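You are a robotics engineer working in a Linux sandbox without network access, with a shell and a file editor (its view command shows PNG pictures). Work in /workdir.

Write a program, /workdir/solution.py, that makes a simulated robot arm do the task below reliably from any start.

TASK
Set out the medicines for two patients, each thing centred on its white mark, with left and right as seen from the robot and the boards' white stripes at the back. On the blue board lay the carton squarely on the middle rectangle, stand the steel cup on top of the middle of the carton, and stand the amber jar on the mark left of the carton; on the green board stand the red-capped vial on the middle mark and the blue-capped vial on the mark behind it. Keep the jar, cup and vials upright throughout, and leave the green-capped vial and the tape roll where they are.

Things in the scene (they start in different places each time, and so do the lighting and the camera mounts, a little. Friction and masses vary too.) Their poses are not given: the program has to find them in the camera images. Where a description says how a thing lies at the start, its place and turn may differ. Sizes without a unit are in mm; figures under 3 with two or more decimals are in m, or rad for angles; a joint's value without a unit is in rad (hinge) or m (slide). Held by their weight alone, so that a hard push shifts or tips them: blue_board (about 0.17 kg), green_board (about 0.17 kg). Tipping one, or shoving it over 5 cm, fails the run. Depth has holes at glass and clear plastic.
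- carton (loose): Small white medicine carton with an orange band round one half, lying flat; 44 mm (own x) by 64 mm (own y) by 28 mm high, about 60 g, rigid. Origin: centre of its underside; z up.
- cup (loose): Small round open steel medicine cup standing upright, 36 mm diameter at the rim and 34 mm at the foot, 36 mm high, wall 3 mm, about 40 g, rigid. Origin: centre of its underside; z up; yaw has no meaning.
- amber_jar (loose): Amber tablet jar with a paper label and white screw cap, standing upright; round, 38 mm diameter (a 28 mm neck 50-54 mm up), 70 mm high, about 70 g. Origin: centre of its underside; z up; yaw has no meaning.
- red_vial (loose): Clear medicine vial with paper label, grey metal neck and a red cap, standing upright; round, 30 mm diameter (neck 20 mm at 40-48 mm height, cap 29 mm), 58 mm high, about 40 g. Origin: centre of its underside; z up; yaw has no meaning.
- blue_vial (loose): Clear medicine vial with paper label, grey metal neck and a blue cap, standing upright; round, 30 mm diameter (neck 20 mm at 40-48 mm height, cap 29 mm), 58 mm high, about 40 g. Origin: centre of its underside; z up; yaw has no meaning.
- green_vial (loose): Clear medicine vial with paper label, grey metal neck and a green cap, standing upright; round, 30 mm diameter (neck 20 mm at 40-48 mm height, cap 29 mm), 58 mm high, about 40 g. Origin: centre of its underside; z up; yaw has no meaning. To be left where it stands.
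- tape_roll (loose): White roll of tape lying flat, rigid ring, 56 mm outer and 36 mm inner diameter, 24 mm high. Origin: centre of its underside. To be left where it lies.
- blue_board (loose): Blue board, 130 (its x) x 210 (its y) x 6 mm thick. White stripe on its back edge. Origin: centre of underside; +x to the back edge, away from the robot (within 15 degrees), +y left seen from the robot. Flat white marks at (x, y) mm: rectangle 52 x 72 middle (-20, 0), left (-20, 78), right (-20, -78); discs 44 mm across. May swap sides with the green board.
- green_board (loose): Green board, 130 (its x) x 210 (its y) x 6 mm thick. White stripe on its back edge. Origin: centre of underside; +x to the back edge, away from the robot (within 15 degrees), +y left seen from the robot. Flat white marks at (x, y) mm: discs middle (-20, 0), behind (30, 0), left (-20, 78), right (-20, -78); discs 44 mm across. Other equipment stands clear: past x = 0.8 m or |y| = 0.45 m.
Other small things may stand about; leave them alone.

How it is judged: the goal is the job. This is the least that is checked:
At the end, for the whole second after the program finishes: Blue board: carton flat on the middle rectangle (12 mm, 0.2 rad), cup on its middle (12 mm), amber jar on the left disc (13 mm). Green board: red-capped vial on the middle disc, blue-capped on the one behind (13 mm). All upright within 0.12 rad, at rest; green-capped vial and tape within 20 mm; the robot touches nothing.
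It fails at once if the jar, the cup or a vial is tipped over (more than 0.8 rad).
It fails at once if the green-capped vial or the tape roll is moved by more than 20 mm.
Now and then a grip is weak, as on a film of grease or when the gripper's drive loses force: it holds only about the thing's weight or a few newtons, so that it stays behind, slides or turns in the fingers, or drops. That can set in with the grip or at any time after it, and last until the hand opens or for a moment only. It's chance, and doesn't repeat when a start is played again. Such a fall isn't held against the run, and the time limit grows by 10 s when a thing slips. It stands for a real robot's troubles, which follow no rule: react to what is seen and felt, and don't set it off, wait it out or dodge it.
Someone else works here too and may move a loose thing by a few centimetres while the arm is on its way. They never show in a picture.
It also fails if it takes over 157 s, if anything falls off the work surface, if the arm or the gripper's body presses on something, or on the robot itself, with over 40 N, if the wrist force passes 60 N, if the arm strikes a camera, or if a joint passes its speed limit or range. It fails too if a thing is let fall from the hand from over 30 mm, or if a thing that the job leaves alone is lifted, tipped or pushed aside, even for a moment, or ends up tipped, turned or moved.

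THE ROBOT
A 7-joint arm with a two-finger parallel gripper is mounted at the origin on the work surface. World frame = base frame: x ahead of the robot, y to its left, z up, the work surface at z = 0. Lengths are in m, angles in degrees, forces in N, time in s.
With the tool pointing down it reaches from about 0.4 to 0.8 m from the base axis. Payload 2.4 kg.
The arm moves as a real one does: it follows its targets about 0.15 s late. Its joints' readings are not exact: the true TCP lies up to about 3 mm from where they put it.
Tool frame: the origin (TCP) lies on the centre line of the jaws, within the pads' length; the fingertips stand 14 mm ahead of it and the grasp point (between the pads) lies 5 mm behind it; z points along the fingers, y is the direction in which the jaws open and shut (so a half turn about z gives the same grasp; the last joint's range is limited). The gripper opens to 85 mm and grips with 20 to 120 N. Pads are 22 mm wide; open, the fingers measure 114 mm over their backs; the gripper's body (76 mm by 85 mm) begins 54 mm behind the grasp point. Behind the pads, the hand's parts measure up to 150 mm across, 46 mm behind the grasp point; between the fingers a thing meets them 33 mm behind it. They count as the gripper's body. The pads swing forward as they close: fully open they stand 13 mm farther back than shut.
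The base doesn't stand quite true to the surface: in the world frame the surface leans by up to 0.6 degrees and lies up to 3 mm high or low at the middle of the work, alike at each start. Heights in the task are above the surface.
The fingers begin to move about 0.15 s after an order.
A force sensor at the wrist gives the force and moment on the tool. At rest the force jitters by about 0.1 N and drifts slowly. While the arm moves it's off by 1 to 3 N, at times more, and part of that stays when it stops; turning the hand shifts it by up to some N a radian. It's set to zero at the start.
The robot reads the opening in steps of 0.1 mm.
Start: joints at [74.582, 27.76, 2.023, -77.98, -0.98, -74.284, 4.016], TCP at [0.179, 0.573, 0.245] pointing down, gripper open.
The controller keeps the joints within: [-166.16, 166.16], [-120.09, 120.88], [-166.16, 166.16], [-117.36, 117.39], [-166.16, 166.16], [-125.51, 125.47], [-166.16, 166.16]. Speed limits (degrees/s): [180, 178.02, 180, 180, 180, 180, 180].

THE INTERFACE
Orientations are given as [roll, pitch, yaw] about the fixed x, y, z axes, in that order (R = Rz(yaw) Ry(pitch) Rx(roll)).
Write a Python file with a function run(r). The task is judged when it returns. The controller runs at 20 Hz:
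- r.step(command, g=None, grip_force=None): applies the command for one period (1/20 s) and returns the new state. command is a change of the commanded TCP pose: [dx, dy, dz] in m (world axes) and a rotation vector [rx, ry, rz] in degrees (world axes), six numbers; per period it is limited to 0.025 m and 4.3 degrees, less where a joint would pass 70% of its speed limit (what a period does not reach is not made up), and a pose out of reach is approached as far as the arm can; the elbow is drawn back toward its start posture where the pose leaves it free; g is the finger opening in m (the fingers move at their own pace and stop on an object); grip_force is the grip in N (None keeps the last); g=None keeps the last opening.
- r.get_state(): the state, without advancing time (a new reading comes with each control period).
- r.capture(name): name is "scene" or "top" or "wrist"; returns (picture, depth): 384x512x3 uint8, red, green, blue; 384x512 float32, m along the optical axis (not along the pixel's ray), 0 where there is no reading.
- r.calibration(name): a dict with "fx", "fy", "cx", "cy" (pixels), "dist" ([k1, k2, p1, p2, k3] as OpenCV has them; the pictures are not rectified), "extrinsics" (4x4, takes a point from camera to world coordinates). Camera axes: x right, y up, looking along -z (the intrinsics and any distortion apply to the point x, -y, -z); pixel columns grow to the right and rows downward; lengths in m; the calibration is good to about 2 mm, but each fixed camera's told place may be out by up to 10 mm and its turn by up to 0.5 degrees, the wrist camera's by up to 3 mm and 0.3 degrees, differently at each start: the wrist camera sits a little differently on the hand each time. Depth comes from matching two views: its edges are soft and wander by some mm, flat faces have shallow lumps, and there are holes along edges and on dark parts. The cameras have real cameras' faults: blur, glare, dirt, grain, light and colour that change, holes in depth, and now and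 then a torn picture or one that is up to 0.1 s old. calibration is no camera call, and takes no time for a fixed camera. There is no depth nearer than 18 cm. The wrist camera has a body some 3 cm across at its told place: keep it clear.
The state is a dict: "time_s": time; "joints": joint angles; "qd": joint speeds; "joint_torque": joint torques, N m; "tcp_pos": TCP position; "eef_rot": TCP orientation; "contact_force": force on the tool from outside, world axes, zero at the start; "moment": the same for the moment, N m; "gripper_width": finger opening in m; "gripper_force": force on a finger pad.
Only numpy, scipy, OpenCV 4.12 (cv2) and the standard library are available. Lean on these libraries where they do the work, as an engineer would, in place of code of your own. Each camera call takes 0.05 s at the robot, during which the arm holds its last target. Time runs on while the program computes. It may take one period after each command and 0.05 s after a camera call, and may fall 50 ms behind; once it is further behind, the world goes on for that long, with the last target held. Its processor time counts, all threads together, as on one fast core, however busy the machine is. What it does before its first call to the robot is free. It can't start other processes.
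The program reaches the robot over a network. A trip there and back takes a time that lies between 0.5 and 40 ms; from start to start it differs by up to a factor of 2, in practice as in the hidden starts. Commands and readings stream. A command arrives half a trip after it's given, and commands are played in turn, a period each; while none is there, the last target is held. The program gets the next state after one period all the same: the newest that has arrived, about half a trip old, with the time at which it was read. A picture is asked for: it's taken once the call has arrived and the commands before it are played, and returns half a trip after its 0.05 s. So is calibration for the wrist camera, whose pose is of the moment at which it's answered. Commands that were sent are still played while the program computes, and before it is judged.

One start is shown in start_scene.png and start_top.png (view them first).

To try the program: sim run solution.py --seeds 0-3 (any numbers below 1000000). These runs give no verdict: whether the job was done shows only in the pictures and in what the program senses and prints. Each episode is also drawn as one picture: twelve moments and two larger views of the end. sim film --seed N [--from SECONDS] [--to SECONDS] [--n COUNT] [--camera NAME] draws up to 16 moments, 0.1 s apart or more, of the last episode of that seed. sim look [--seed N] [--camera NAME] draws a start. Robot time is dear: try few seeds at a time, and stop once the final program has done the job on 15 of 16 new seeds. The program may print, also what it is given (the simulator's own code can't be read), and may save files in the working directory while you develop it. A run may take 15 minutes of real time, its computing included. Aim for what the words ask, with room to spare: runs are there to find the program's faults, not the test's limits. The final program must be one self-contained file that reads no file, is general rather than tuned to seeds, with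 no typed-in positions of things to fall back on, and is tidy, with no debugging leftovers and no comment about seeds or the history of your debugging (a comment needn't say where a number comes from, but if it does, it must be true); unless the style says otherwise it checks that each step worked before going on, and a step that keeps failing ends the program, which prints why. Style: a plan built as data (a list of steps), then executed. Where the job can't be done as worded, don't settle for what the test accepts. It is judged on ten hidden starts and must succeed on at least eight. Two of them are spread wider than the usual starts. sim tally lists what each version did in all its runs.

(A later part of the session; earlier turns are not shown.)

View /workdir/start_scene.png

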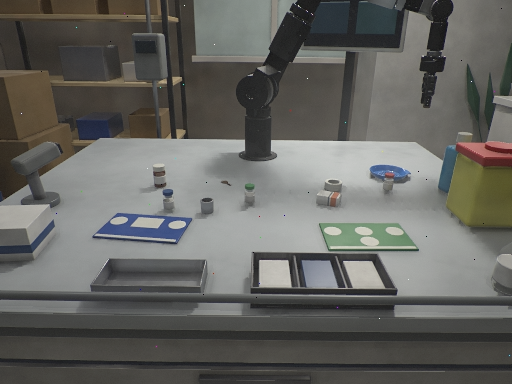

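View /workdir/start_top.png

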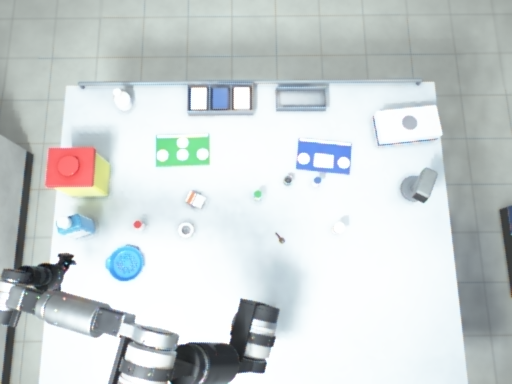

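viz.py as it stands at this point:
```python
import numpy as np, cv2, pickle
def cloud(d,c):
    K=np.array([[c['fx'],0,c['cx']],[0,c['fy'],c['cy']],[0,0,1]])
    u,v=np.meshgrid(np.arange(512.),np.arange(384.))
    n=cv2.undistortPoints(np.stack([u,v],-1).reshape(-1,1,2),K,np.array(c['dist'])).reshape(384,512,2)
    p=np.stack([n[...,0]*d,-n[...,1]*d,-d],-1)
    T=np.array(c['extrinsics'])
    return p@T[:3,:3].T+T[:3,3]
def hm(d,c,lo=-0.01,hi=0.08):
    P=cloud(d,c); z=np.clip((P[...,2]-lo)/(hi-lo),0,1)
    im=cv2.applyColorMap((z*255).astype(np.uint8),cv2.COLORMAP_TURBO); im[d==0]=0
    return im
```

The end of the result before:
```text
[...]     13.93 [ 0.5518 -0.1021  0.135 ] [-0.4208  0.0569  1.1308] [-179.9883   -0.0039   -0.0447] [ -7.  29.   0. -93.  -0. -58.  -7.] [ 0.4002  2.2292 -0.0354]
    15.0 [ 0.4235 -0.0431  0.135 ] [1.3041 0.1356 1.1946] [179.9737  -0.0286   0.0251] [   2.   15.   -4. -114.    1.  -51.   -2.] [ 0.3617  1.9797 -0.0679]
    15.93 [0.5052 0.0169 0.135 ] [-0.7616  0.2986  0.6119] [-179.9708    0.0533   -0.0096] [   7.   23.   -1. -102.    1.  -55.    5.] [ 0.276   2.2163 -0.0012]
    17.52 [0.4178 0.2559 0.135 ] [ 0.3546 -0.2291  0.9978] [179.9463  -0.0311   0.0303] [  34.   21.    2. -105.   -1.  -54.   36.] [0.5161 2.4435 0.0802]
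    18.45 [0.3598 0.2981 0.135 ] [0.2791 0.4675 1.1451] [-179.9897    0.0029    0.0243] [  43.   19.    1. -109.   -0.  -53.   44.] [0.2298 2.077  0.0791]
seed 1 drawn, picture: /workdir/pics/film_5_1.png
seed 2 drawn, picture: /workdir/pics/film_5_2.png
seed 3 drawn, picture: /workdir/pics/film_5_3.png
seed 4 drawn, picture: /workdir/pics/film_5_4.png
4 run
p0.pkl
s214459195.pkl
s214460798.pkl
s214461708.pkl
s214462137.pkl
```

```bash
cd /workdir; cat >> viz.py <<'E'
def bright(im):
    f=im.astype(np.float32); return np.clip(f*200/np.percentile(f,90),0,255).astype(np.uint8)[...,::-1]
E
python3 -c "
from viz import *
import glob
for k,f in enumerate(sorted(glob.glob('data/s*.pkl'))):
    o=pickle.load(open(f,'rb'))
    for tag in ('survey','close'):
        t=[np.hstack([x['im'][...,::-1],hm(x['d'],x['c'])])[:300] for x in o if x['tag']==tag]
        if len(t)%2: t.append(t[0]*0)
        cv2.imwrite(f'pics/{tag}{k}.png',np.vstack([np.hstack(t[i:i+2]) for i in range(0,len(t),2)]))
"
```

View /workdir/pics/survey0.png

View /workdir/pics/close1.png

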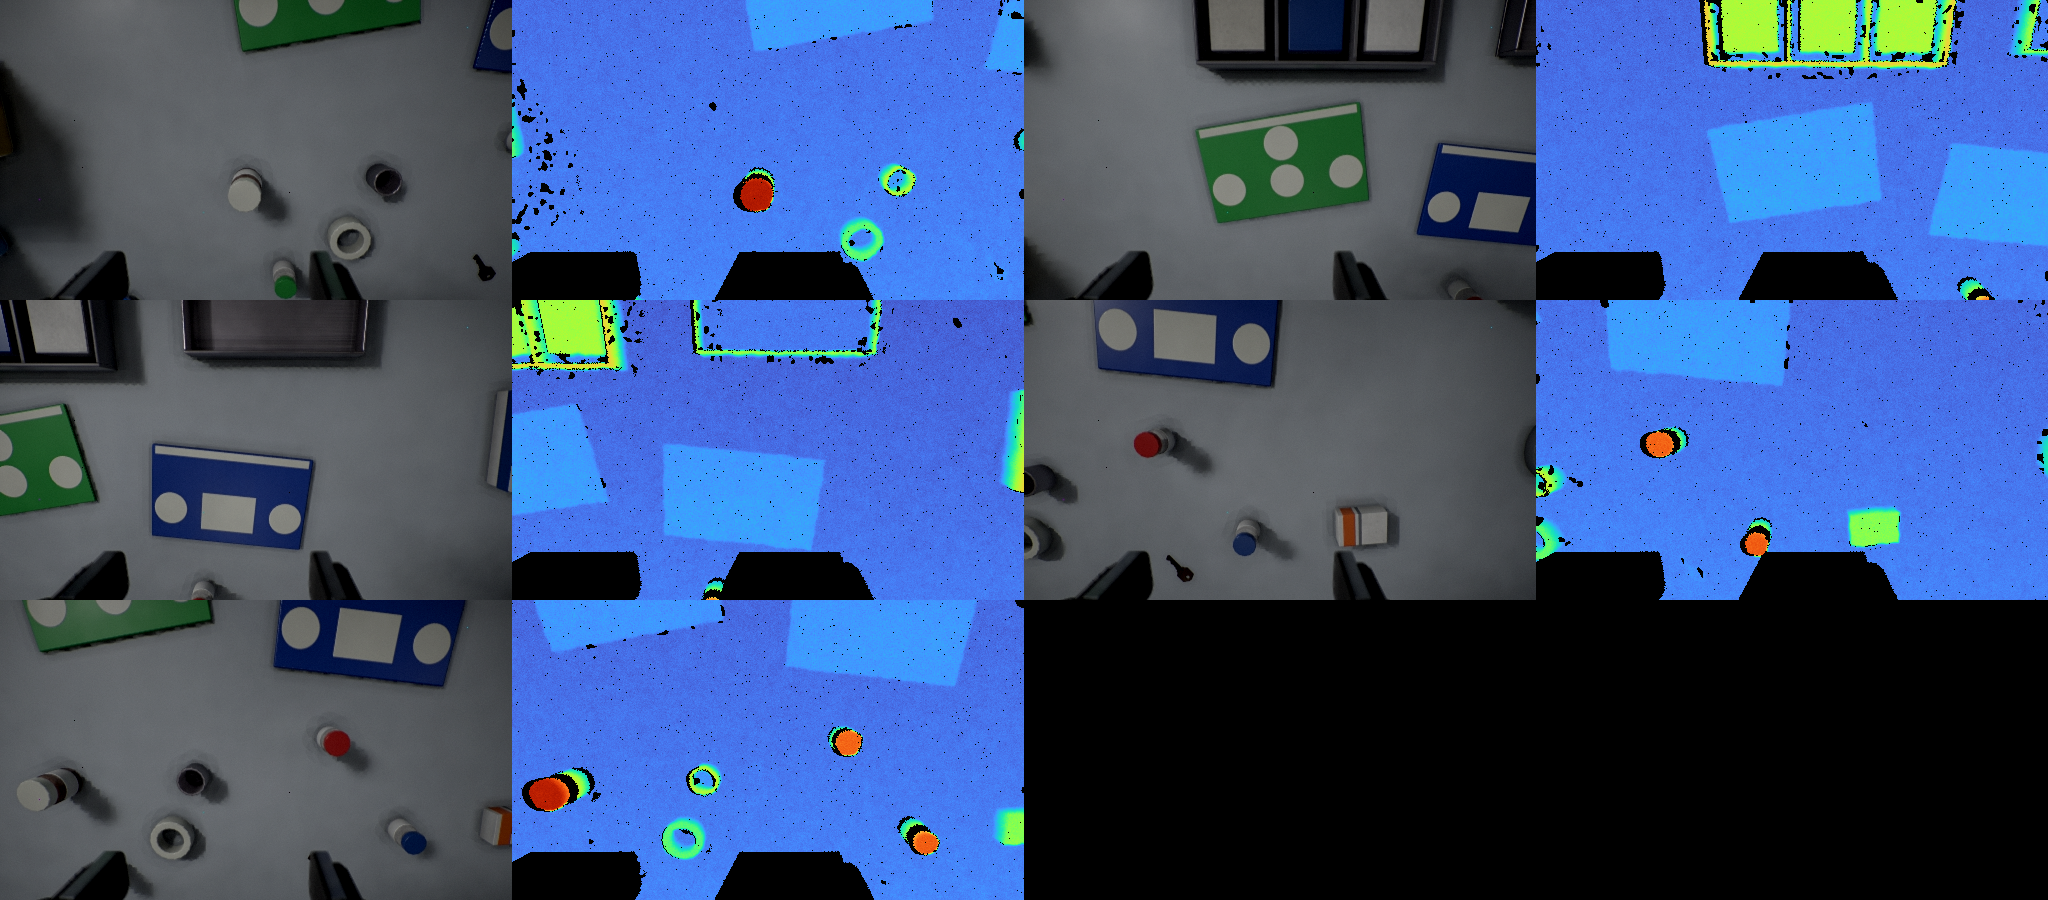

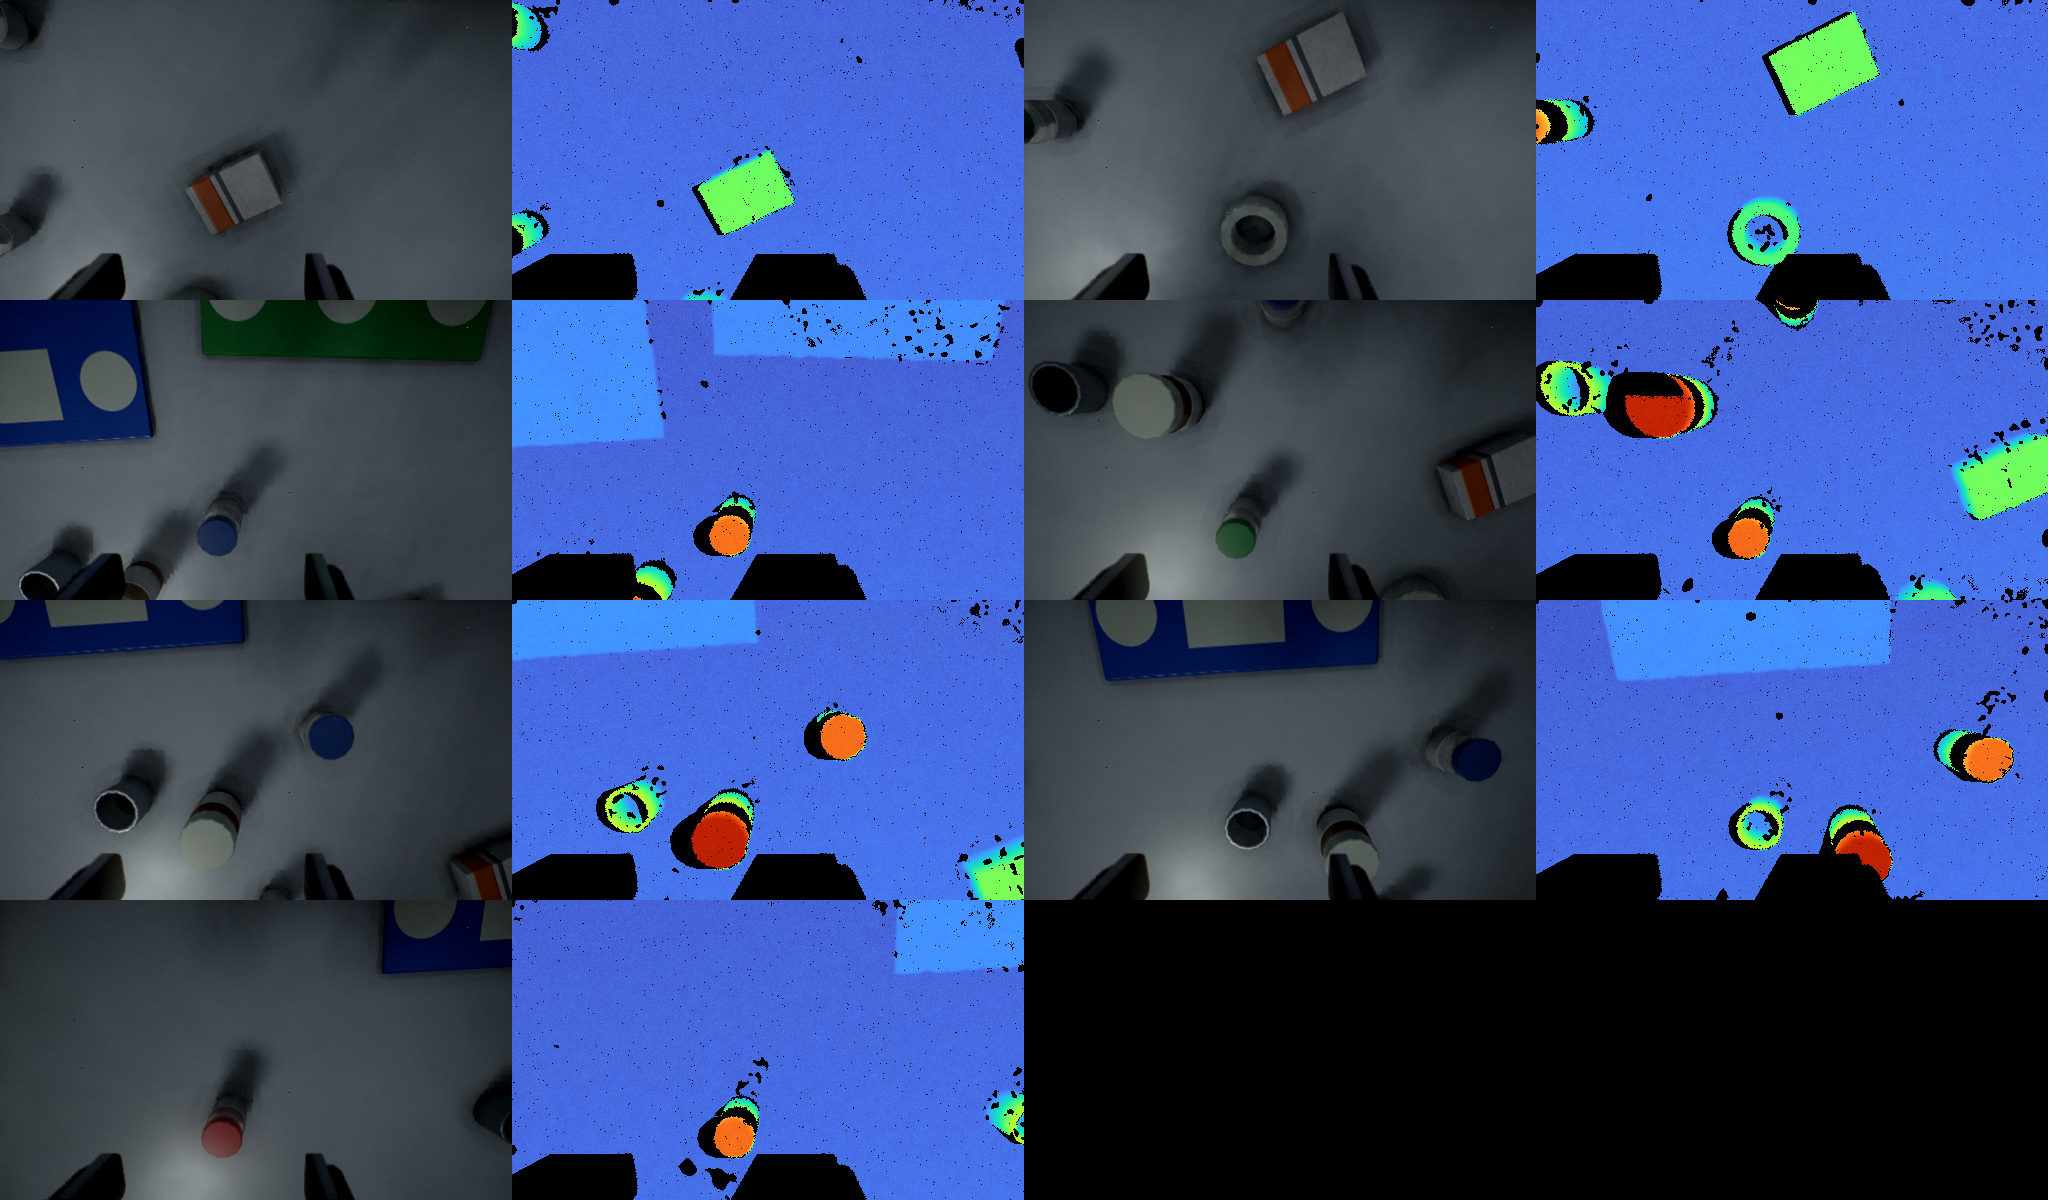

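View /workdir/pics/survey2.png

View /workdir/pics/close3.png

View /workdir/pics/film_5_3.png

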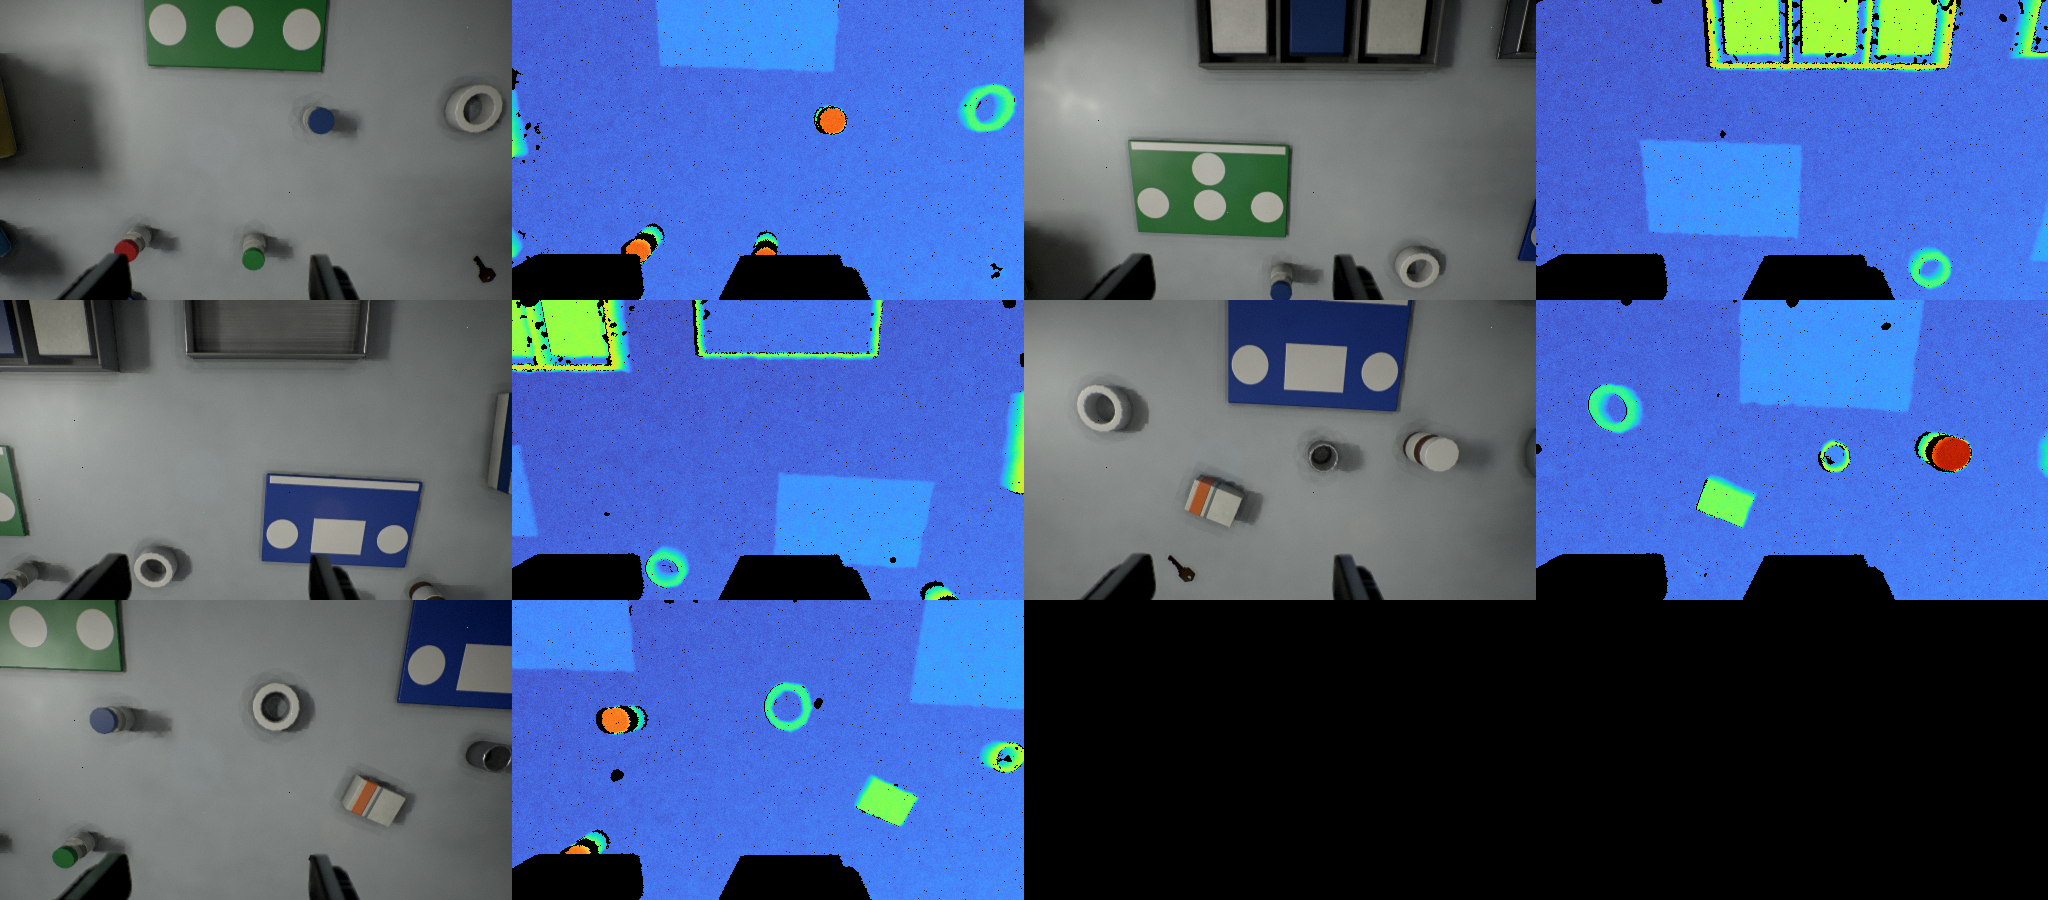

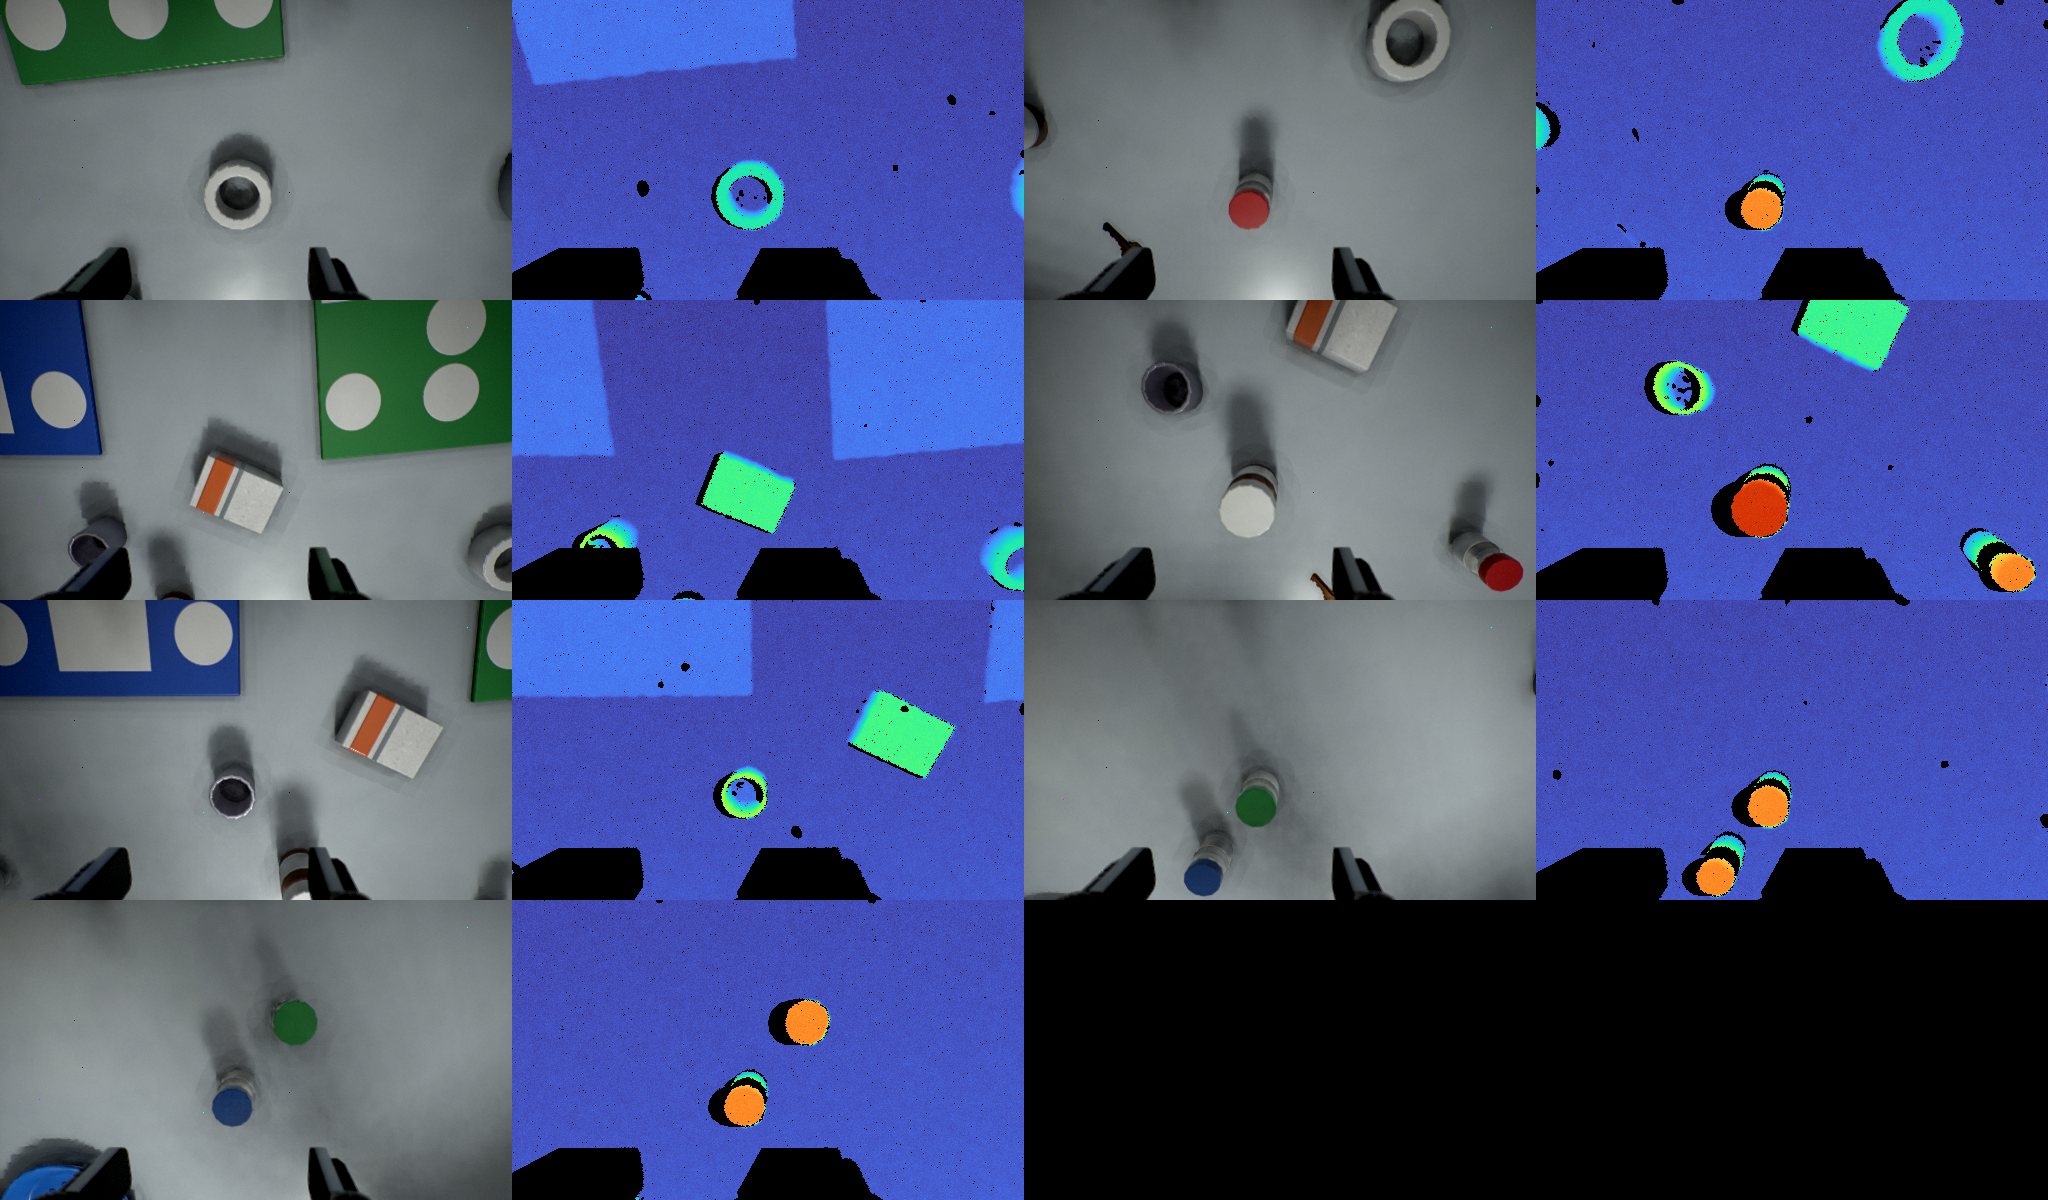

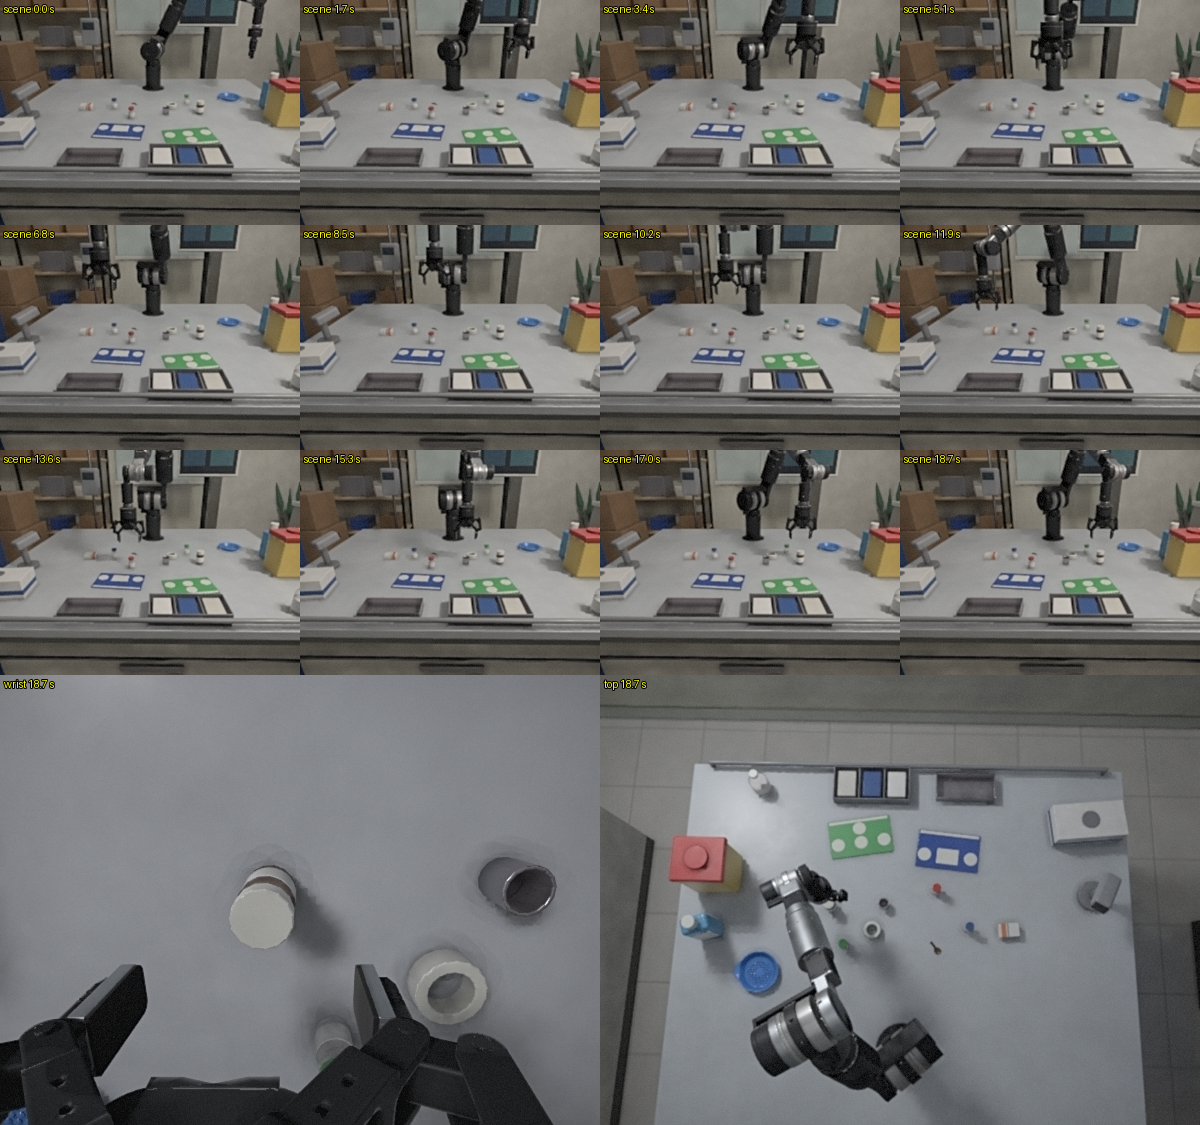

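```bash
cd /workdir; cat > part1.py <<'E'
"""Set out the medicines for two patients on the blue and the green board.

Everything is measured with the wrist camera. The plan is a list of steps (see
SURVEY_PLAN and build_plan); each step checks its own result, tries again if
need be, and ends the program with a message if it keeps failing.
Lengths are in metres, angles in degrees, heights above the work surface.
"""
from dataclasses import dataclass

import cv2
import numpy as np
from scipy.optimize import least_squares


@dataclass(frozen=True)
class Kind:
    width: float          # diameter, or the short side
    height: float
    tip: float = 0.0      # height of the fingertips above its underside when it is held
    length: float = 0.0   # the long side; 0 for round things

    @property
    def radius(self):
        return np.hypot(self.width, self.length) / 2


KINDS = {
    "carton": Kind(0.044, 0.028, tip=0.010, length=0.064),
    "cup": Kind(0.036, 0.036, tip=0.011),
    "amber_jar": Kind(0.038, 0.070, tip=0.028),
    "red_vial": Kind(0.030, 0.058, tip=0.017),
    "blue_vial": Kind(0.030, 0.058, tip=0.017),
    "green_vial": Kind(0.030, 0.058),
    "tape_roll": Kind(0.056, 0.024),
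}

BOARD_HALF = np.array([0.065, 0.105])
BOARD_TOP = 0.006
DISC_RADIUS = 0.022
RECTANGLE_HALF = np.array([0.026, 0.036])
MARKS = {
    "blue": {"middle": (-0.020, 0.0), "left": (-0.020, 0.078), "right": (-0.020, -0.078)},
    "green": {"middle": (-0.020, 0.0), "behind": (0.030, 0.0),
              "left": (-0.020, 0.078), "right": (-0.020, -0.078)},
}
WORK_X, WORK_Y = 0.80, 0.45     # the other equipment stands beyond these


class Failure(Exception):
    """A step cannot be completed."""


class Retry(Exception):
    """One attempt went wrong and the step may try again."""


@dataclass
class Pose:
    xy: np.ndarray
    yaw: float = 0.0
    base: float = 0.0     # height of the underside


def rot(yaw):
    c, s = np.cos(np.radians(yaw)), np.sin(np.radians(yaw))
    return np.array([[c, -s], [s, c]])


def half_turn(angle):
    """The angle folded into [-90, 90)."""
    return (angle + 90) % 180 - 90


def box_distance(points, half):
    """Signed distance from a rectangle that is centred on the origin."""
    q = np.abs(points) - half
    return np.linalg.norm(np.maximum(q, 0), axis=-1) + np.minimum(q.max(axis=-1), 0)


def rectangle_around(xy):
    """Centre, short side, long side and the short side's direction of the tightest rectangle."""
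    centre, (a, b), angle = cv2.minAreaRect(xy.astype(np.float32) * 1000)
    yaw = half_turn(angle if a < b else angle + 90)
    return np.array(centre) / 1000, min(a, b) / 1000, max(a, b) / 1000, yaw


# ---------------------------------------------------------------- perception

class Camera:
    """The wrist camera's lens model."""

    def __init__(self, calibration):
        c = calibration
        self.matrix = np.array([[c["fx"], 0, c["cx"]], [0, c["fy"], c["cy"]], [0, 0, 1]])
        self.dist = np.asarray(c["dist"], float)
        pixels = np.stack(np.meshgrid(np.arange(512.0), np.arange(384.0)), -1).reshape(-1, 1, 2)
        n = cv2.undistortPoints(pixels, self.matrix, self.dist).reshape(384, 512, 2)
        self.rays = np.dstack([n[..., 0], -n[..., 1], -np.ones((384, 512))]).astype(np.float32)

    def project(self, points, extrinsics):
        local = (points - extrinsics[:3, 3]) @ extrinsics[:3, :3] * [1, -1, -1]
        return cv2.projectPoints(local, np.zeros(3), np.zeros(3), self.matrix, self.dist)[0][:, 0]


def plane_z(plane, xy):
    return xy[..., 0] * plane[0] + xy[..., 1] * plane[1] + plane[2]


def fit_surface(points):
    """Plane z = a x + b y + c of the work surface, or None if too little of it is seen."""
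    points = points[np.abs(points[:, 2]) < 0.02].astype(float)
    if len(points) < 300:
        return None
    design = np.c_[points[:, :2], np.ones(len(points))]
    plane = np.array([0, 0, np.percentile(points[:, 2], 25)])
    for band in (0.004, 0.003, 0.002, 0.0015, 0.0015):
        near = np.abs(points[:, 2] - design @ plane) < band
        plane = np.linalg.lstsq(design[near], points[near, 2], rcond=None)[0]
    return plane


class View:
    """One wrist picture, with the place and the height of each pixel."""

    def __init__(self, camera, picture, depth, extrinsics):
        self.origin = extrinsics[:3, 3].astype(np.float32)
        self.rays = camera.rays @ extrinsics[:3, :3].T.astype(np.float32)
        smooth = cv2.medianBlur(depth, 3)
        self.valid = (depth > 0) & (np.abs(depth - smooth) < 0.004)
        self.points = self.origin + self.rays * smooth[..., None]
        self.plane = fit_surface(self.points[::5, ::5][self.valid[::5, ::5]])
        self.colour = cv2.GaussianBlur(picture, (3, 3), 0).astype(np.float32) + 4
        sample = self.colour[:240:4, ::4].reshape(-1, 3)
        neutral = sample[sample[:, 0] >= np.percentile(sample[:, 0], 65)].mean(axis=0)
        self.colour *= neutral.mean() / neutral

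    def heights(self):
        return np.where(self.valid, self.points[..., 2] - plane_z(self.plane, self.points), -1)

    def onto_board(self, rows, cols, plane):
        """Where the pixels' rays meet the level of the boards' faces."""
        rays = self.rays[rows, cols]
        drop = self.origin[2] - plane_z(plane, self.origin) - BOARD_TOP
        reach = drop / (rays[:, 0] * plane[0] + rays[:, 1] * plane[1] - rays[:, 2])
        return self.origin[:2] + rays[:, :2] * reach[:, None]

    def painted(self, colour):
        """Mask of the pixels that have a board's colour."""
        red, green, blue = cv2.split(self.colour)
        own, other = (blue, green) if colour == "blue" else (green, blue)
        mask = (own > 1.4 * red) & (own > 1.22 * other) & (own > red + 9)
        return cv2.morphologyEx(mask.astype(np.uint8), cv2.MORPH_OPEN, np.ones((3, 3), np.uint8))


def circle_around(xy, hollow):
    """Centre and outer radius of a disc or a ring of points."""
    edge = xy if hollow else cv2.convexHull(xy.astype(np.float32))[:, 0]
    edge = edge.astype(float) * 1000
    start = np.r_[rectangle_around(xy)[0] * 1000, 16]
    fit = least_squares(lambda p: np.linalg.norm(edge - p[:2], axis=1) - p[2], start, loss="soft_l1")
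    centre = fit.x[:2] / 1000
    return centre, np.percentile(np.linalg.norm(xy - centre, axis=1), 97)


def name_face(xy, top, colours):
    """Name and pose of the thing whose top face has these points, or None."""
    centre, short, long, yaw = rectangle_around(xy)
    hollow = np.mean(np.linalg.norm(xy - centre, axis=1) < 0.25 * short) < 0.04
    red, green, blue = np.median(colours, axis=0)
    if hollow:
        name = "cup" if long < 0.046 else "tape_roll"
    elif long > 0.052:
        name = "carton"
    elif max(red, green, blue) < 1.2 * min(red, green, blue):
        name = "amber_jar"
    else:
        name = ("red_vial", "green_vial", "blue_vial")[np.argmax([red, green, blue])]
    kind = KINDS[name]
    base = top - kind.height
    highest = BOARD_TOP + (KINDS["carton"].height if name == "cup" else 0)
    sized = (-0.007 < short - kind.width < 0.007
             and -0.006 < long - (kind.length or kind.width) < 0.008)
    if not sized or not -0.005 < base < highest + 0.004:
        return None
    if kind.length:
        return name, Pose(centre, yaw, max(base, 0))
    return name, Pose(circle_around(xy, hollow)[0], 0.0, max(base, 0))


def find_things(view):
    """The named things in a view, and (x, y, height) of all that stands up from the surface.

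    Top faces are peeled off a plan of the heights, the highest first.
    """
    heights = view.heights()
    raised = cv2.morphologyEx((heights > 0.011).astype(np.uint8), cv2.MORPH_OPEN,
                              np.ones((2, 2), np.uint8)).astype(bool) & (heights > 0.011)
    xy, height, colours = view.points[raised][:, :2], heights[raised], view.colour[raised]
    standing = np.c_[xy, height]
    inside = (xy[:, 0] > 0.15) & (xy[:, 0] < WORK_X + 0.01) & (np.abs(xy[:, 1]) < WORK_Y + 0.06)
    inside &= (height > 0.018) & (height < 0.09)
    xy, height, colours = xy[inside], height[inside], colours[inside]
    found = {}
    if not len(xy):
        return found, standing
    cells = tuple(((xy - xy.min(axis=0)) / 0.002).astype(int).T + 5)
    shape = (cells[0].max() + 6, cells[1].max() + 6)
    left = np.ones(len(xy), bool)

    def plan_of(chosen, grow):
        grid = np.zeros(shape, np.uint8)
        grid[cells[0][chosen], cells[1][chosen]] = 1
        return cv2.dilate(grid, np.ones((grow, grow), np.uint8))

    for _ in range(40):
        if left.sum() < 30:
            break
        seed = np.argmax(np.where(left, height, -1))
        level = left & (height > height[seed] - 0.007)
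        labels = cv2.connectedComponents(plan_of(level, 5))[1][cells]
        patch = level & (labels == labels[seed])
        if patch.sum() < 30:
            left &= ~patch
            continue
        top = np.percentile(height[patch], 65)
        face = patch & (height > top - 0.003)
        match = name_face(xy[face], top, colours[face])
        left &= plan_of(patch, 7)[cells] == 0
        if match is None:
            continue
        name, pose = match
        found.setdefault(name, pose)
        if name == "cup" and pose.base > 0.02:
            apart = np.linalg.norm(xy - pose.xy, axis=1)
            under = (np.abs(height - pose.base) < 0.004) & (apart < 0.055)
            left &= ~under
            if under.sum() > 30:
                centre, short, long, yaw = rectangle_around(xy[under])
                carton = KINDS["carton"]
                if abs(short - carton.width) < 0.007 and abs(long - carton.length) < 0.007:
                    found["carton"] = Pose(centre, yaw, max(pose.base - carton.height, 0))
    return found, standing


def board_points(view, colour):
    """Places of the pixels that have a board's colour and a board's height."""
    chosen = view.painted(colour).astype(bool) & (np.abs(view.heights() - BOARD_TOP) < 0.003)
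    return view.points[chosen][:, :2]


def rough_board(xy):
    """Pose of the board-sized patch among these points, or None."""
    xy = xy[(xy[:, 0] < WORK_X + 0.03) & (np.abs(xy[:, 1]) < WORK_Y + 0.06)]
    if len(xy) < 500:
        return None
    cells = tuple(((xy - xy.min(axis=0)) / 0.004).astype(int).T)
    grid = np.zeros((cells[0].max() + 1, cells[1].max() + 1), np.uint8)
    grid[cells] = 1
    labels = cv2.connectedComponents(grid)[1][cells]
    for label in np.argsort(-np.bincount(labels))[:3]:
        if np.sum(labels == label) > 500:
            centre, short, long, yaw = rectangle_around(xy[labels == label])
            if abs(short - 2 * BOARD_HALF[0]) < 0.03 and abs(long - 2 * BOARD_HALF[1]) < 0.03:
                return Pose(centre, yaw)
    return None


def fit_board(view, colour, guess, plane):
    """Pose of a board from its colour alone, or None; parts of it may be hidden."""
    mask = view.painted(colour)
    rows, cols = np.nonzero(mask[::5, ::5])
    area = view.onto_board(rows * 5, cols * 5, plane).astype(float)
    area = area[box_distance((area - guess.xy) @ rot(guess.yaw), BOARD_HALF) < 0.04]
    if len(area) < 200:
        return None
    outside = cv2.dilate(mask, np.ones((3, 3), np.uint8)) - mask
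    inside = mask - cv2.erode(mask, np.ones((3, 3), np.uint8))
    edge = view.onto_board(*np.nonzero(outside | inside), plane).astype(float)

    def local(points, p):
        return (points - guess.xy - p[:2] / 1000) @ rot(guess.yaw + p[2])

    def off_marks(q):
        return np.min([box_distance(q - at, RECTANGLE_HALF) if (colour, mark) == ("blue", "middle")
                       else np.linalg.norm(q - at, axis=1) - DISC_RADIUS
                       for mark, at in MARKS[colour].items()], axis=0)

    def off_paint(p):
        q = local(area, p)
        return 1000 * np.maximum(np.maximum(box_distance(q, BOARD_HALF), -off_marks(q)), 0)

    coarse = least_squares(off_paint, np.full(3, 0.5), loss="soft_l1", max_nfev=30, xtol=1e-3).x
    edge = edge[np.abs(off_marks(local(edge, coarse))) < 0.004][::2]
    if len(edge) < 80:
        return None
    fine = least_squares(lambda p: np.r_[1000 * off_marks(local(edge, p)), p - coarse], coarse,
                         loss="cauchy", max_nfev=20, xtol=1e-3).x
    if np.mean(off_paint(fine) > 0.004 * 1000) > 0.12:
        return None
    return Pose(guess.xy + fine[:2] / 1000, guess.yaw + fine[2])

E
cat > t1.py <<'E'
from part1 import *
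import pickle,glob,time
np.set_printoptions(precision=1,suppress=True)
for f in sorted(glob.glob('data/s*.pkl')):
    o=pickle.load(open(f,'rb'))[2:]; cam=Camera(o[0]['c']); print(f)
    res={}; V=[]
    for i,x in enumerate(o):
        t=time.time(); v=View(cam,x['im'],x['d'],x['c']['extrinsics']); t1=time.time(); F,st=find_things(v); V.append(v)
        print(i,v.plane*1000, 'z at .5,0: %.1f'%(1000*plane_z(v.plane,np.array([.5,0]))),'%.3f %.3f'%(t1-t,time.time()-t1))
        for n,p in F.items(): res.setdefault(n,[]).append((i,p))
    for c in ('blue','green'):
        g=rough_board(np.vstack([board_points(v,c) for v in V[:5]])); res[c]=[(-1,g)]
        for i,v in enumerate(V):
            t=time.time();p=fit_board(v,c,Pose(g.xy+[0.02,-0.015],g.yaw+5),v.plane)
            if p: res[c].append((i,p)); dt=time.time()-t
    print(dt)
    for n,l in res.items(): print(n,' | '.join('%d: %.1f %.1f y%.1f b%.1f'%(i,*(p.xy*1000),p.yaw,p.base*1000) for i,p in l))
E
python3 t1.py
```

```text
data/s214459195.pkl
0 [-8.  -0.7  7.5] z at .5,0: 3.6 0.012 0.017
1 [-7.3  0.3  7.7] z at .5,0: 4.0 0.009 0.007
2 [-9.2  0.8  8.4] z at .5,0: 3.8 0.013 0.006
3 [-9.2  2.   8.2] z at .5,0: 3.6 0.013 0.010
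4 [-10.   -0.4   7.8] z at .5,0: 2.8 0.014 0.024
5 [-9.5  2.   7.9] z at .5,0: 3.2 0.019 0.009
6 [-9.8  1.7  7.7] z at .5,0: 2.8 0.014 0.011
7 [-8.9  0.9  7.6] z at .5,0: 3.2 0.015 0.010
8 [-8.8 -0.1  7.3] z at .5,0: 2.9 0.018 0.020
9 [-9.  -0.5  7. ] z at .5,0: 2.5 0.018 0.017
10 [-7.6 -0.1  7. ] z at .5,0: 3.2 0.018 0.020
0.012346267700195312
amber_jar 0: 451.2 239.7 y0.0 b0.0 | 4: 450.4 238.0 y0.0 b0.0 | 10: 451.3 239.6 y0.0 b0.0
cup 0: 458.3 66.1 y0.0 b0.0 | 4: 458.0 64.2 y0.0 b0.0 | 8: 458.4 64.9 y0.0 b0.0 | 9: 457.2 65.5 y0.0 b0.0 | 10: 458.6 67.5 y0.0 b0.0
tape_roll 0: 373.6 102.7 y0.0 b0.0 | 4: 373.5 99.7 y0.0 b0.0 | 8: 374.3 100.4 y0.0 b0.0 | 9: 373.4 100.6 y0.0 b0.0 | 10: 374.8 103.3 y0.0 b0.0
red_vial 1: 508.5 -102.8 y0.0 b0.1 | 3: 506.7 -106.5 y0.0 b0.0 | 4: 506.6 -104.6 y0.0 b0.1 | 7: 508.3 -105.7 y0.0 b0.0 | 8: 506.8 -105.3 y0.0 b0.0
blue_vial 3: 384.1 -210.1 y0.0 b0.0 | 4: 383.1 -209.7 y0.0 b0.0 | 5: 384.3 -211.1 y0.0 b0.0 | 6: 384.0 -210.4 y0.0 b0.0
carton 3: 391.2 -360.7 y4.2 b0.0 | 5: 379.6 -341.2 y4.4 b0.0 | 6: 378.6 -339.8 y3.8 b0.0
blue -1: 644.2 -145.4 y-6.1 b0.0 | 1: 645.8 -144.7 y-5.9 b0.0 | 2: 645.3 -145.4 y-6.0 b0.0 | 3: 645.0 -144.7 y-6.1 b0.0 | 4: 644.4 -146.4 y-6.1 b0.0 | 7: 645.8 -145.3 y-5.9 b0.0
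green -1: 689.4 150.6 y9.2 b0.0 | 0: 689.8 151.0 y9.5 b0.0 | 1: 690.7 151.8 y9.3 b0.0 | 2: 690.5 150.6 y9.1 b0.0 | 4: 688.5 149.6 y9.4 b0.0
data/s214460798.pkl
0 [-7.7 -1.9  5.4] z at .5,0: 1.6 0.007 0.013
1 [-7.5 -1.   5.6] z at .5,0: 1.9 0.007 0.009
2 [-9.1 -0.2  5.9] z at .5,0: 1.4 0.007 0.005
3 [-9.2  0.9  5.6] z at .5,0: 1.1 0.007 0.007
4 [-9.6 -1.4  5.4] z at .5,0: 0.6 0.007 0.011
5 [-9.1  0.4  5.6] z at .5,0: 1.0 0.007 0.005
6 [-8.6  0.7  5.5] z at .5,0: 1.2 0.007 0.009
7 [-8.9 -0.3  5.9] z at .5,0: 1.4 0.007 0.007
8 [-9.4 -1.   5.6] z at .5,0: 0.8 0.007 0.016
9 [-8.1 -0.4  5.9] z at .5,0: 1.8 0.007 0.013
10 [-9.1 -1.1  6. ] z at .5,0: 1.5 0.007 0.009
11 [-7.6 -1.5  5.5] z at .5,0: 1.7 0.007 0.006
0.014409303665161133
amber_jar 0: 446.0 35.4 y0.0 b0.3 | 4: 446.1 34.0 y0.0 b0.1 | 9: 447.3 35.1 y0.0 b0.1
red_vial 0: 455.1 339.0 y0.0 b0.2 | 11: 455.8 340.3 y0.0 b0.2
cup 0: 457.1 111.1 y0.0 b0.0 | 4: 456.4 109.0 y0.0 b0.0 | 8: 456.2 109.5 y0.0 b0.0 | 9: 457.7 109.9 y0.0 b0.0 | 10: 457.4 109.9 y0.0 b0.0
blue_vial 1: 515.8 -45.3 y0.0 b0.1 | 3: 514.2 -47.2 y0.0 b0.1 | 4: 514.1 -47.0 y0.0 b0.2 | 7: 515.3 -46.6 y0.0 b0.1 | 9: 515.6 -45.8 y0.0 b0.1 | 10: 514.9 -46.0 y0.0 b0.1
carton 1: 388.2 -210.5 y24.6 b0.1 | 3: 389.1 -211.7 y24.9 b0.2 | 4: 388.8 -212.3 y25.7 b0.1 | 5: 389.7 -212.0 y26.2 b0.2 | 6: 389.6 -211.9 y25.8 b0.2 | 8: 389.2 -211.1 y25.5 b0.2
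tape_roll 6: 262.1 -166.9 y0.0 b0.0
green_vial 8: 354.1 -13.1 y0.0 b0.0
blue -1: 637.5 119.1 y3.1 b0.0 | 0: 637.8 118.8 y3.1 b0.0 | 1: 637.3 119.5 y3.2 b0.0 | 2: 636.6 120.0 y3.0 b0.0 | 4: 636.9 119.0 y3.0 b0.0 | 7: 637.4 120.1 y3.1 b0.0 | 9: 638.5 120.6 y3.2 b0.0 | 10: 637.9 119.7 y3.2 b0.0 | 11: 638.8 119.2 y3.2 b0.0
green -1: 701.9 -139.1 y-1.3 b0.0 | 1: 703.3 -139.3 y-1.1 b0.0 | 2: 702.3 -138.7 y-1.1 b0.0 | 7: 703.2 -138.9 y-1.2 b0.0
data/s214461708.pkl
0 [-6.4 -5.4  6.8] z at .5,0: 3.6 0.007 0.011
1 [-6.1 -4.5  6.3] z at .5,0: 3.3 0.007 0.008
2 [-7.6 -3.8  5.3] z at .5,0: 1.5 0.007 0.009
3 [-7.7 -2.7  5.2] z at .5,0: 1.3 0.007 0.011
4 [-8.2 -4.8  5.8] z at .5,0: 1.7 0.007 0.013
5 [-7.6 -2.6  4.1] z at .5,0: 0.3 0.007 0.009
6 [-8.2 -2.7  4.5] z at .5,0: 0.4 0.006 0.008
7 [-8.  -3.2  4.8] z at .5,0: 0.8 0.007 0.009
8 [-7.2 -4.4  5.2] z at .5,0: 1.6 0.007 0.008
9 [-6.9 -5.4  5.9] z at .5,0: 2.4 0.007 0.010
10 [-6.7 -5.2  6. ] z at .5,0: 2.6 0.007 0.006
11 [-5.6 -5.5  6.6] z at .5,0: 3.8 0.006 0.009
0.012736797332763672
blue_vial 0: 532.2 155.9 y0.0 b0.0 | 4: 531.6 153.1 y0.0 b0.0 | 9: 533.3 155.1 y0.0 b0.0
tape_roll 0: 545.0 -35.5 y0.0 b0.0 | 1: 547.3 -35.4 y0.0 b0.0 | 2: 547.3 -38.9 y0.0 b0.0 | 3: 545.0 -39.9 y0.0 b0.0 | 4: 544.6 -38.5 y0.0 b0.0 | 8: 546.6 -38.0 y0.0 b0.0 | 9: 545.6 -35.5 y0.0 b0.0
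carton 1: 426.2 -165.1 y-24.1 b0.0 | 3: 426.4 -167.5 y-24.0 b0.1 | 4: 425.9 -167.2 y-23.0 b0.0 | 6: 444.0 -177.5 y-23.4 b0.0 | 7: 442.9 -176.6 y-23.5 b0.1
amber_jar 3: 497.1 -430.0 y0.0 b0.0 | 5: 498.0 -431.4 y0.0 b0.0 | 6: 496.8 -430.0 y0.0 b0.0
cup 3: 487.6 -305.7 y0.0 b0.0 | 4: 486.4 -305.0 y0.0 b0.0 | 5: 488.4 -307.0 y0.0 b0.0 | 6: 487.8 -306.1 y0.0 b0.0 | 7: 486.7 -304.5 y0.0 b0.0
green_vial 10: 362.4 230.9 y0.0 b0.0 | 11: 362.0 232.3 y0.0 b0.0
red_vial 11: 373.2 391.7 y0.0 b0.0
blue -1: 609.3 -296.3 y-3.0 b0.0 | 2: 610.3 -296.6 y-3.0 b0.0 | 3: 610.0 -296.5 y-2.9 b0.0 | 4: 608.8 -297.6 y-3.0 b0.0 | 5: 611.0 -296.6 y-3.0 b0.0 | 6: 610.1 -296.4 y-3.0 b0.0 | 7: 609.6 -296.5 y-2.9 b0.0 | 8: 610.1 -296.5 y-3.2 b0.0
green -1: 654.5 250.8 y-1.7 b0.0 | 0: 655.5 251.4 y-2.1 b0.0 | 1: 656.3 252.4 y-2.1 b0.0 | 9: 655.2 251.3 y-1.4 b0.0
data/s214462137.pkl
0 [-8.1 -1.9  1.6] z at .5,0: -2.4 0.007 0.013
1 [-7.6 -1.1  1.7] z at .5,0: -2.1 0.007 0.005
2 [-9.2 -0.4  1.9] z at .5,0: -2.7 0.007 0.007
3 [-9.5  0.7  1.7] z at .5,0: -3.0 0.006 0.011
4 [-9.8 -1.5  1.5] z at .5,0: -3.4 0.006 0.013
5 [-9.4  0.6  2.3] z at .5,0: -2.4 0.007 0.007
6 [-9.8  0.9  2.1] z at .5,0: -2.9 0.006 0.011
7 [-9.  -0.4  2.2] z at .5,0: -2.3 0.006 0.005
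8 [-9.4 -0.5  2. ] z at .5,0: -2.7 0.007 0.014
9 [-8.4 -0.9  2.1] z at .5,0: -2.1 0.009 0.011
10 [-8.4 -1.4  1.8] z at .5,0: -2.3 0.009 0.012
11 [-7.9 -1.8  1.8] z at .5,0: -2.2 0.009 0.014
0.025936126708984375
amber_jar 0: 429.0 -38.6 y0.0 b0.1 | 3: 427.6 -38.1 y0.0 b0.3 | 4: 428.5 -39.0 y0.0 b0.3 | 8: 428.5 -38.5 y0.0 b0.3
green_vial 0: 420.6 254.4 y0.0 b0.4 | 4: 418.6 254.5 y0.0 b0.4 | 10: 420.5 255.3 y0.0 b0.4 | 11: 420.5 255.2 y0.0 b0.4
blue_vial 0: 361.9 296.6 y0.0 b0.2 | 10: 362.7 297.5 y0.0 b0.3 | 11: 362.8 297.6 y0.0 b0.2
cup 0: 507.7 18.5 y0.0 b0.0 | 3: 506.0 19.9 y0.0 b0.0 | 4: 506.9 17.8 y0.0 b0.0 | 8: 507.1 18.6 y0.0 b0.0 | 9: 508.7 19.3 y0.0 b0.0
carton 1: 552.8 -104.0 y-22.4 b0.3 | 2: 551.4 -100.7 y-24.6 b0.2 | 3: 551.6 -102.3 y-23.7 b0.4 | 4: 552.1 -103.1 y-23.3 b0.2 | 7: 553.2 -102.7 y-23.3 b0.3 | 8: 552.5 -102.4 y-23.4 b0.3 | 9: 553.8 -102.3 y-24.0 b0.3
tape_roll 3: 488.1 -344.0 y0.0 b0.0 | 5: 488.8 -345.5 y0.0 b0.0 | 6: 487.3 -343.9 y0.0 b0.0
red_vial 4: 371.5 -230.8 y0.0 b0.2 | 6: 371.7 -229.9 y0.0 b0.4 | 8: 371.7 -230.8 y0.0 b0.3
blue -1: 645.7 117.8 y-0.4 b0.0 | 0: 648.2 117.2 y-0.3 b0.0 | 1: 646.8 117.8 y-0.3 b0.0 | 2: 646.0 119.1 y-0.5 b0.0 | 4: 647.0 118.1 y-0.4 b0.0 | 7: 647.6 119.4 y-0.4 b0.0 | 9: 648.2 119.3 y-0.2 b0.0
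green -1: 649.6 -271.8 y4.6 b0.0 | 2: 650.2 -272.6 y5.3 b0.0 | 3: 650.8 -271.0 y5.4 b0.0 | 4: 650.7 -273.6 y5.4 b0.0 | 5: 650.8 -270.9 y5.5 b0.0 | 7: 651.9 -272.2 y5.4 b0.0
```

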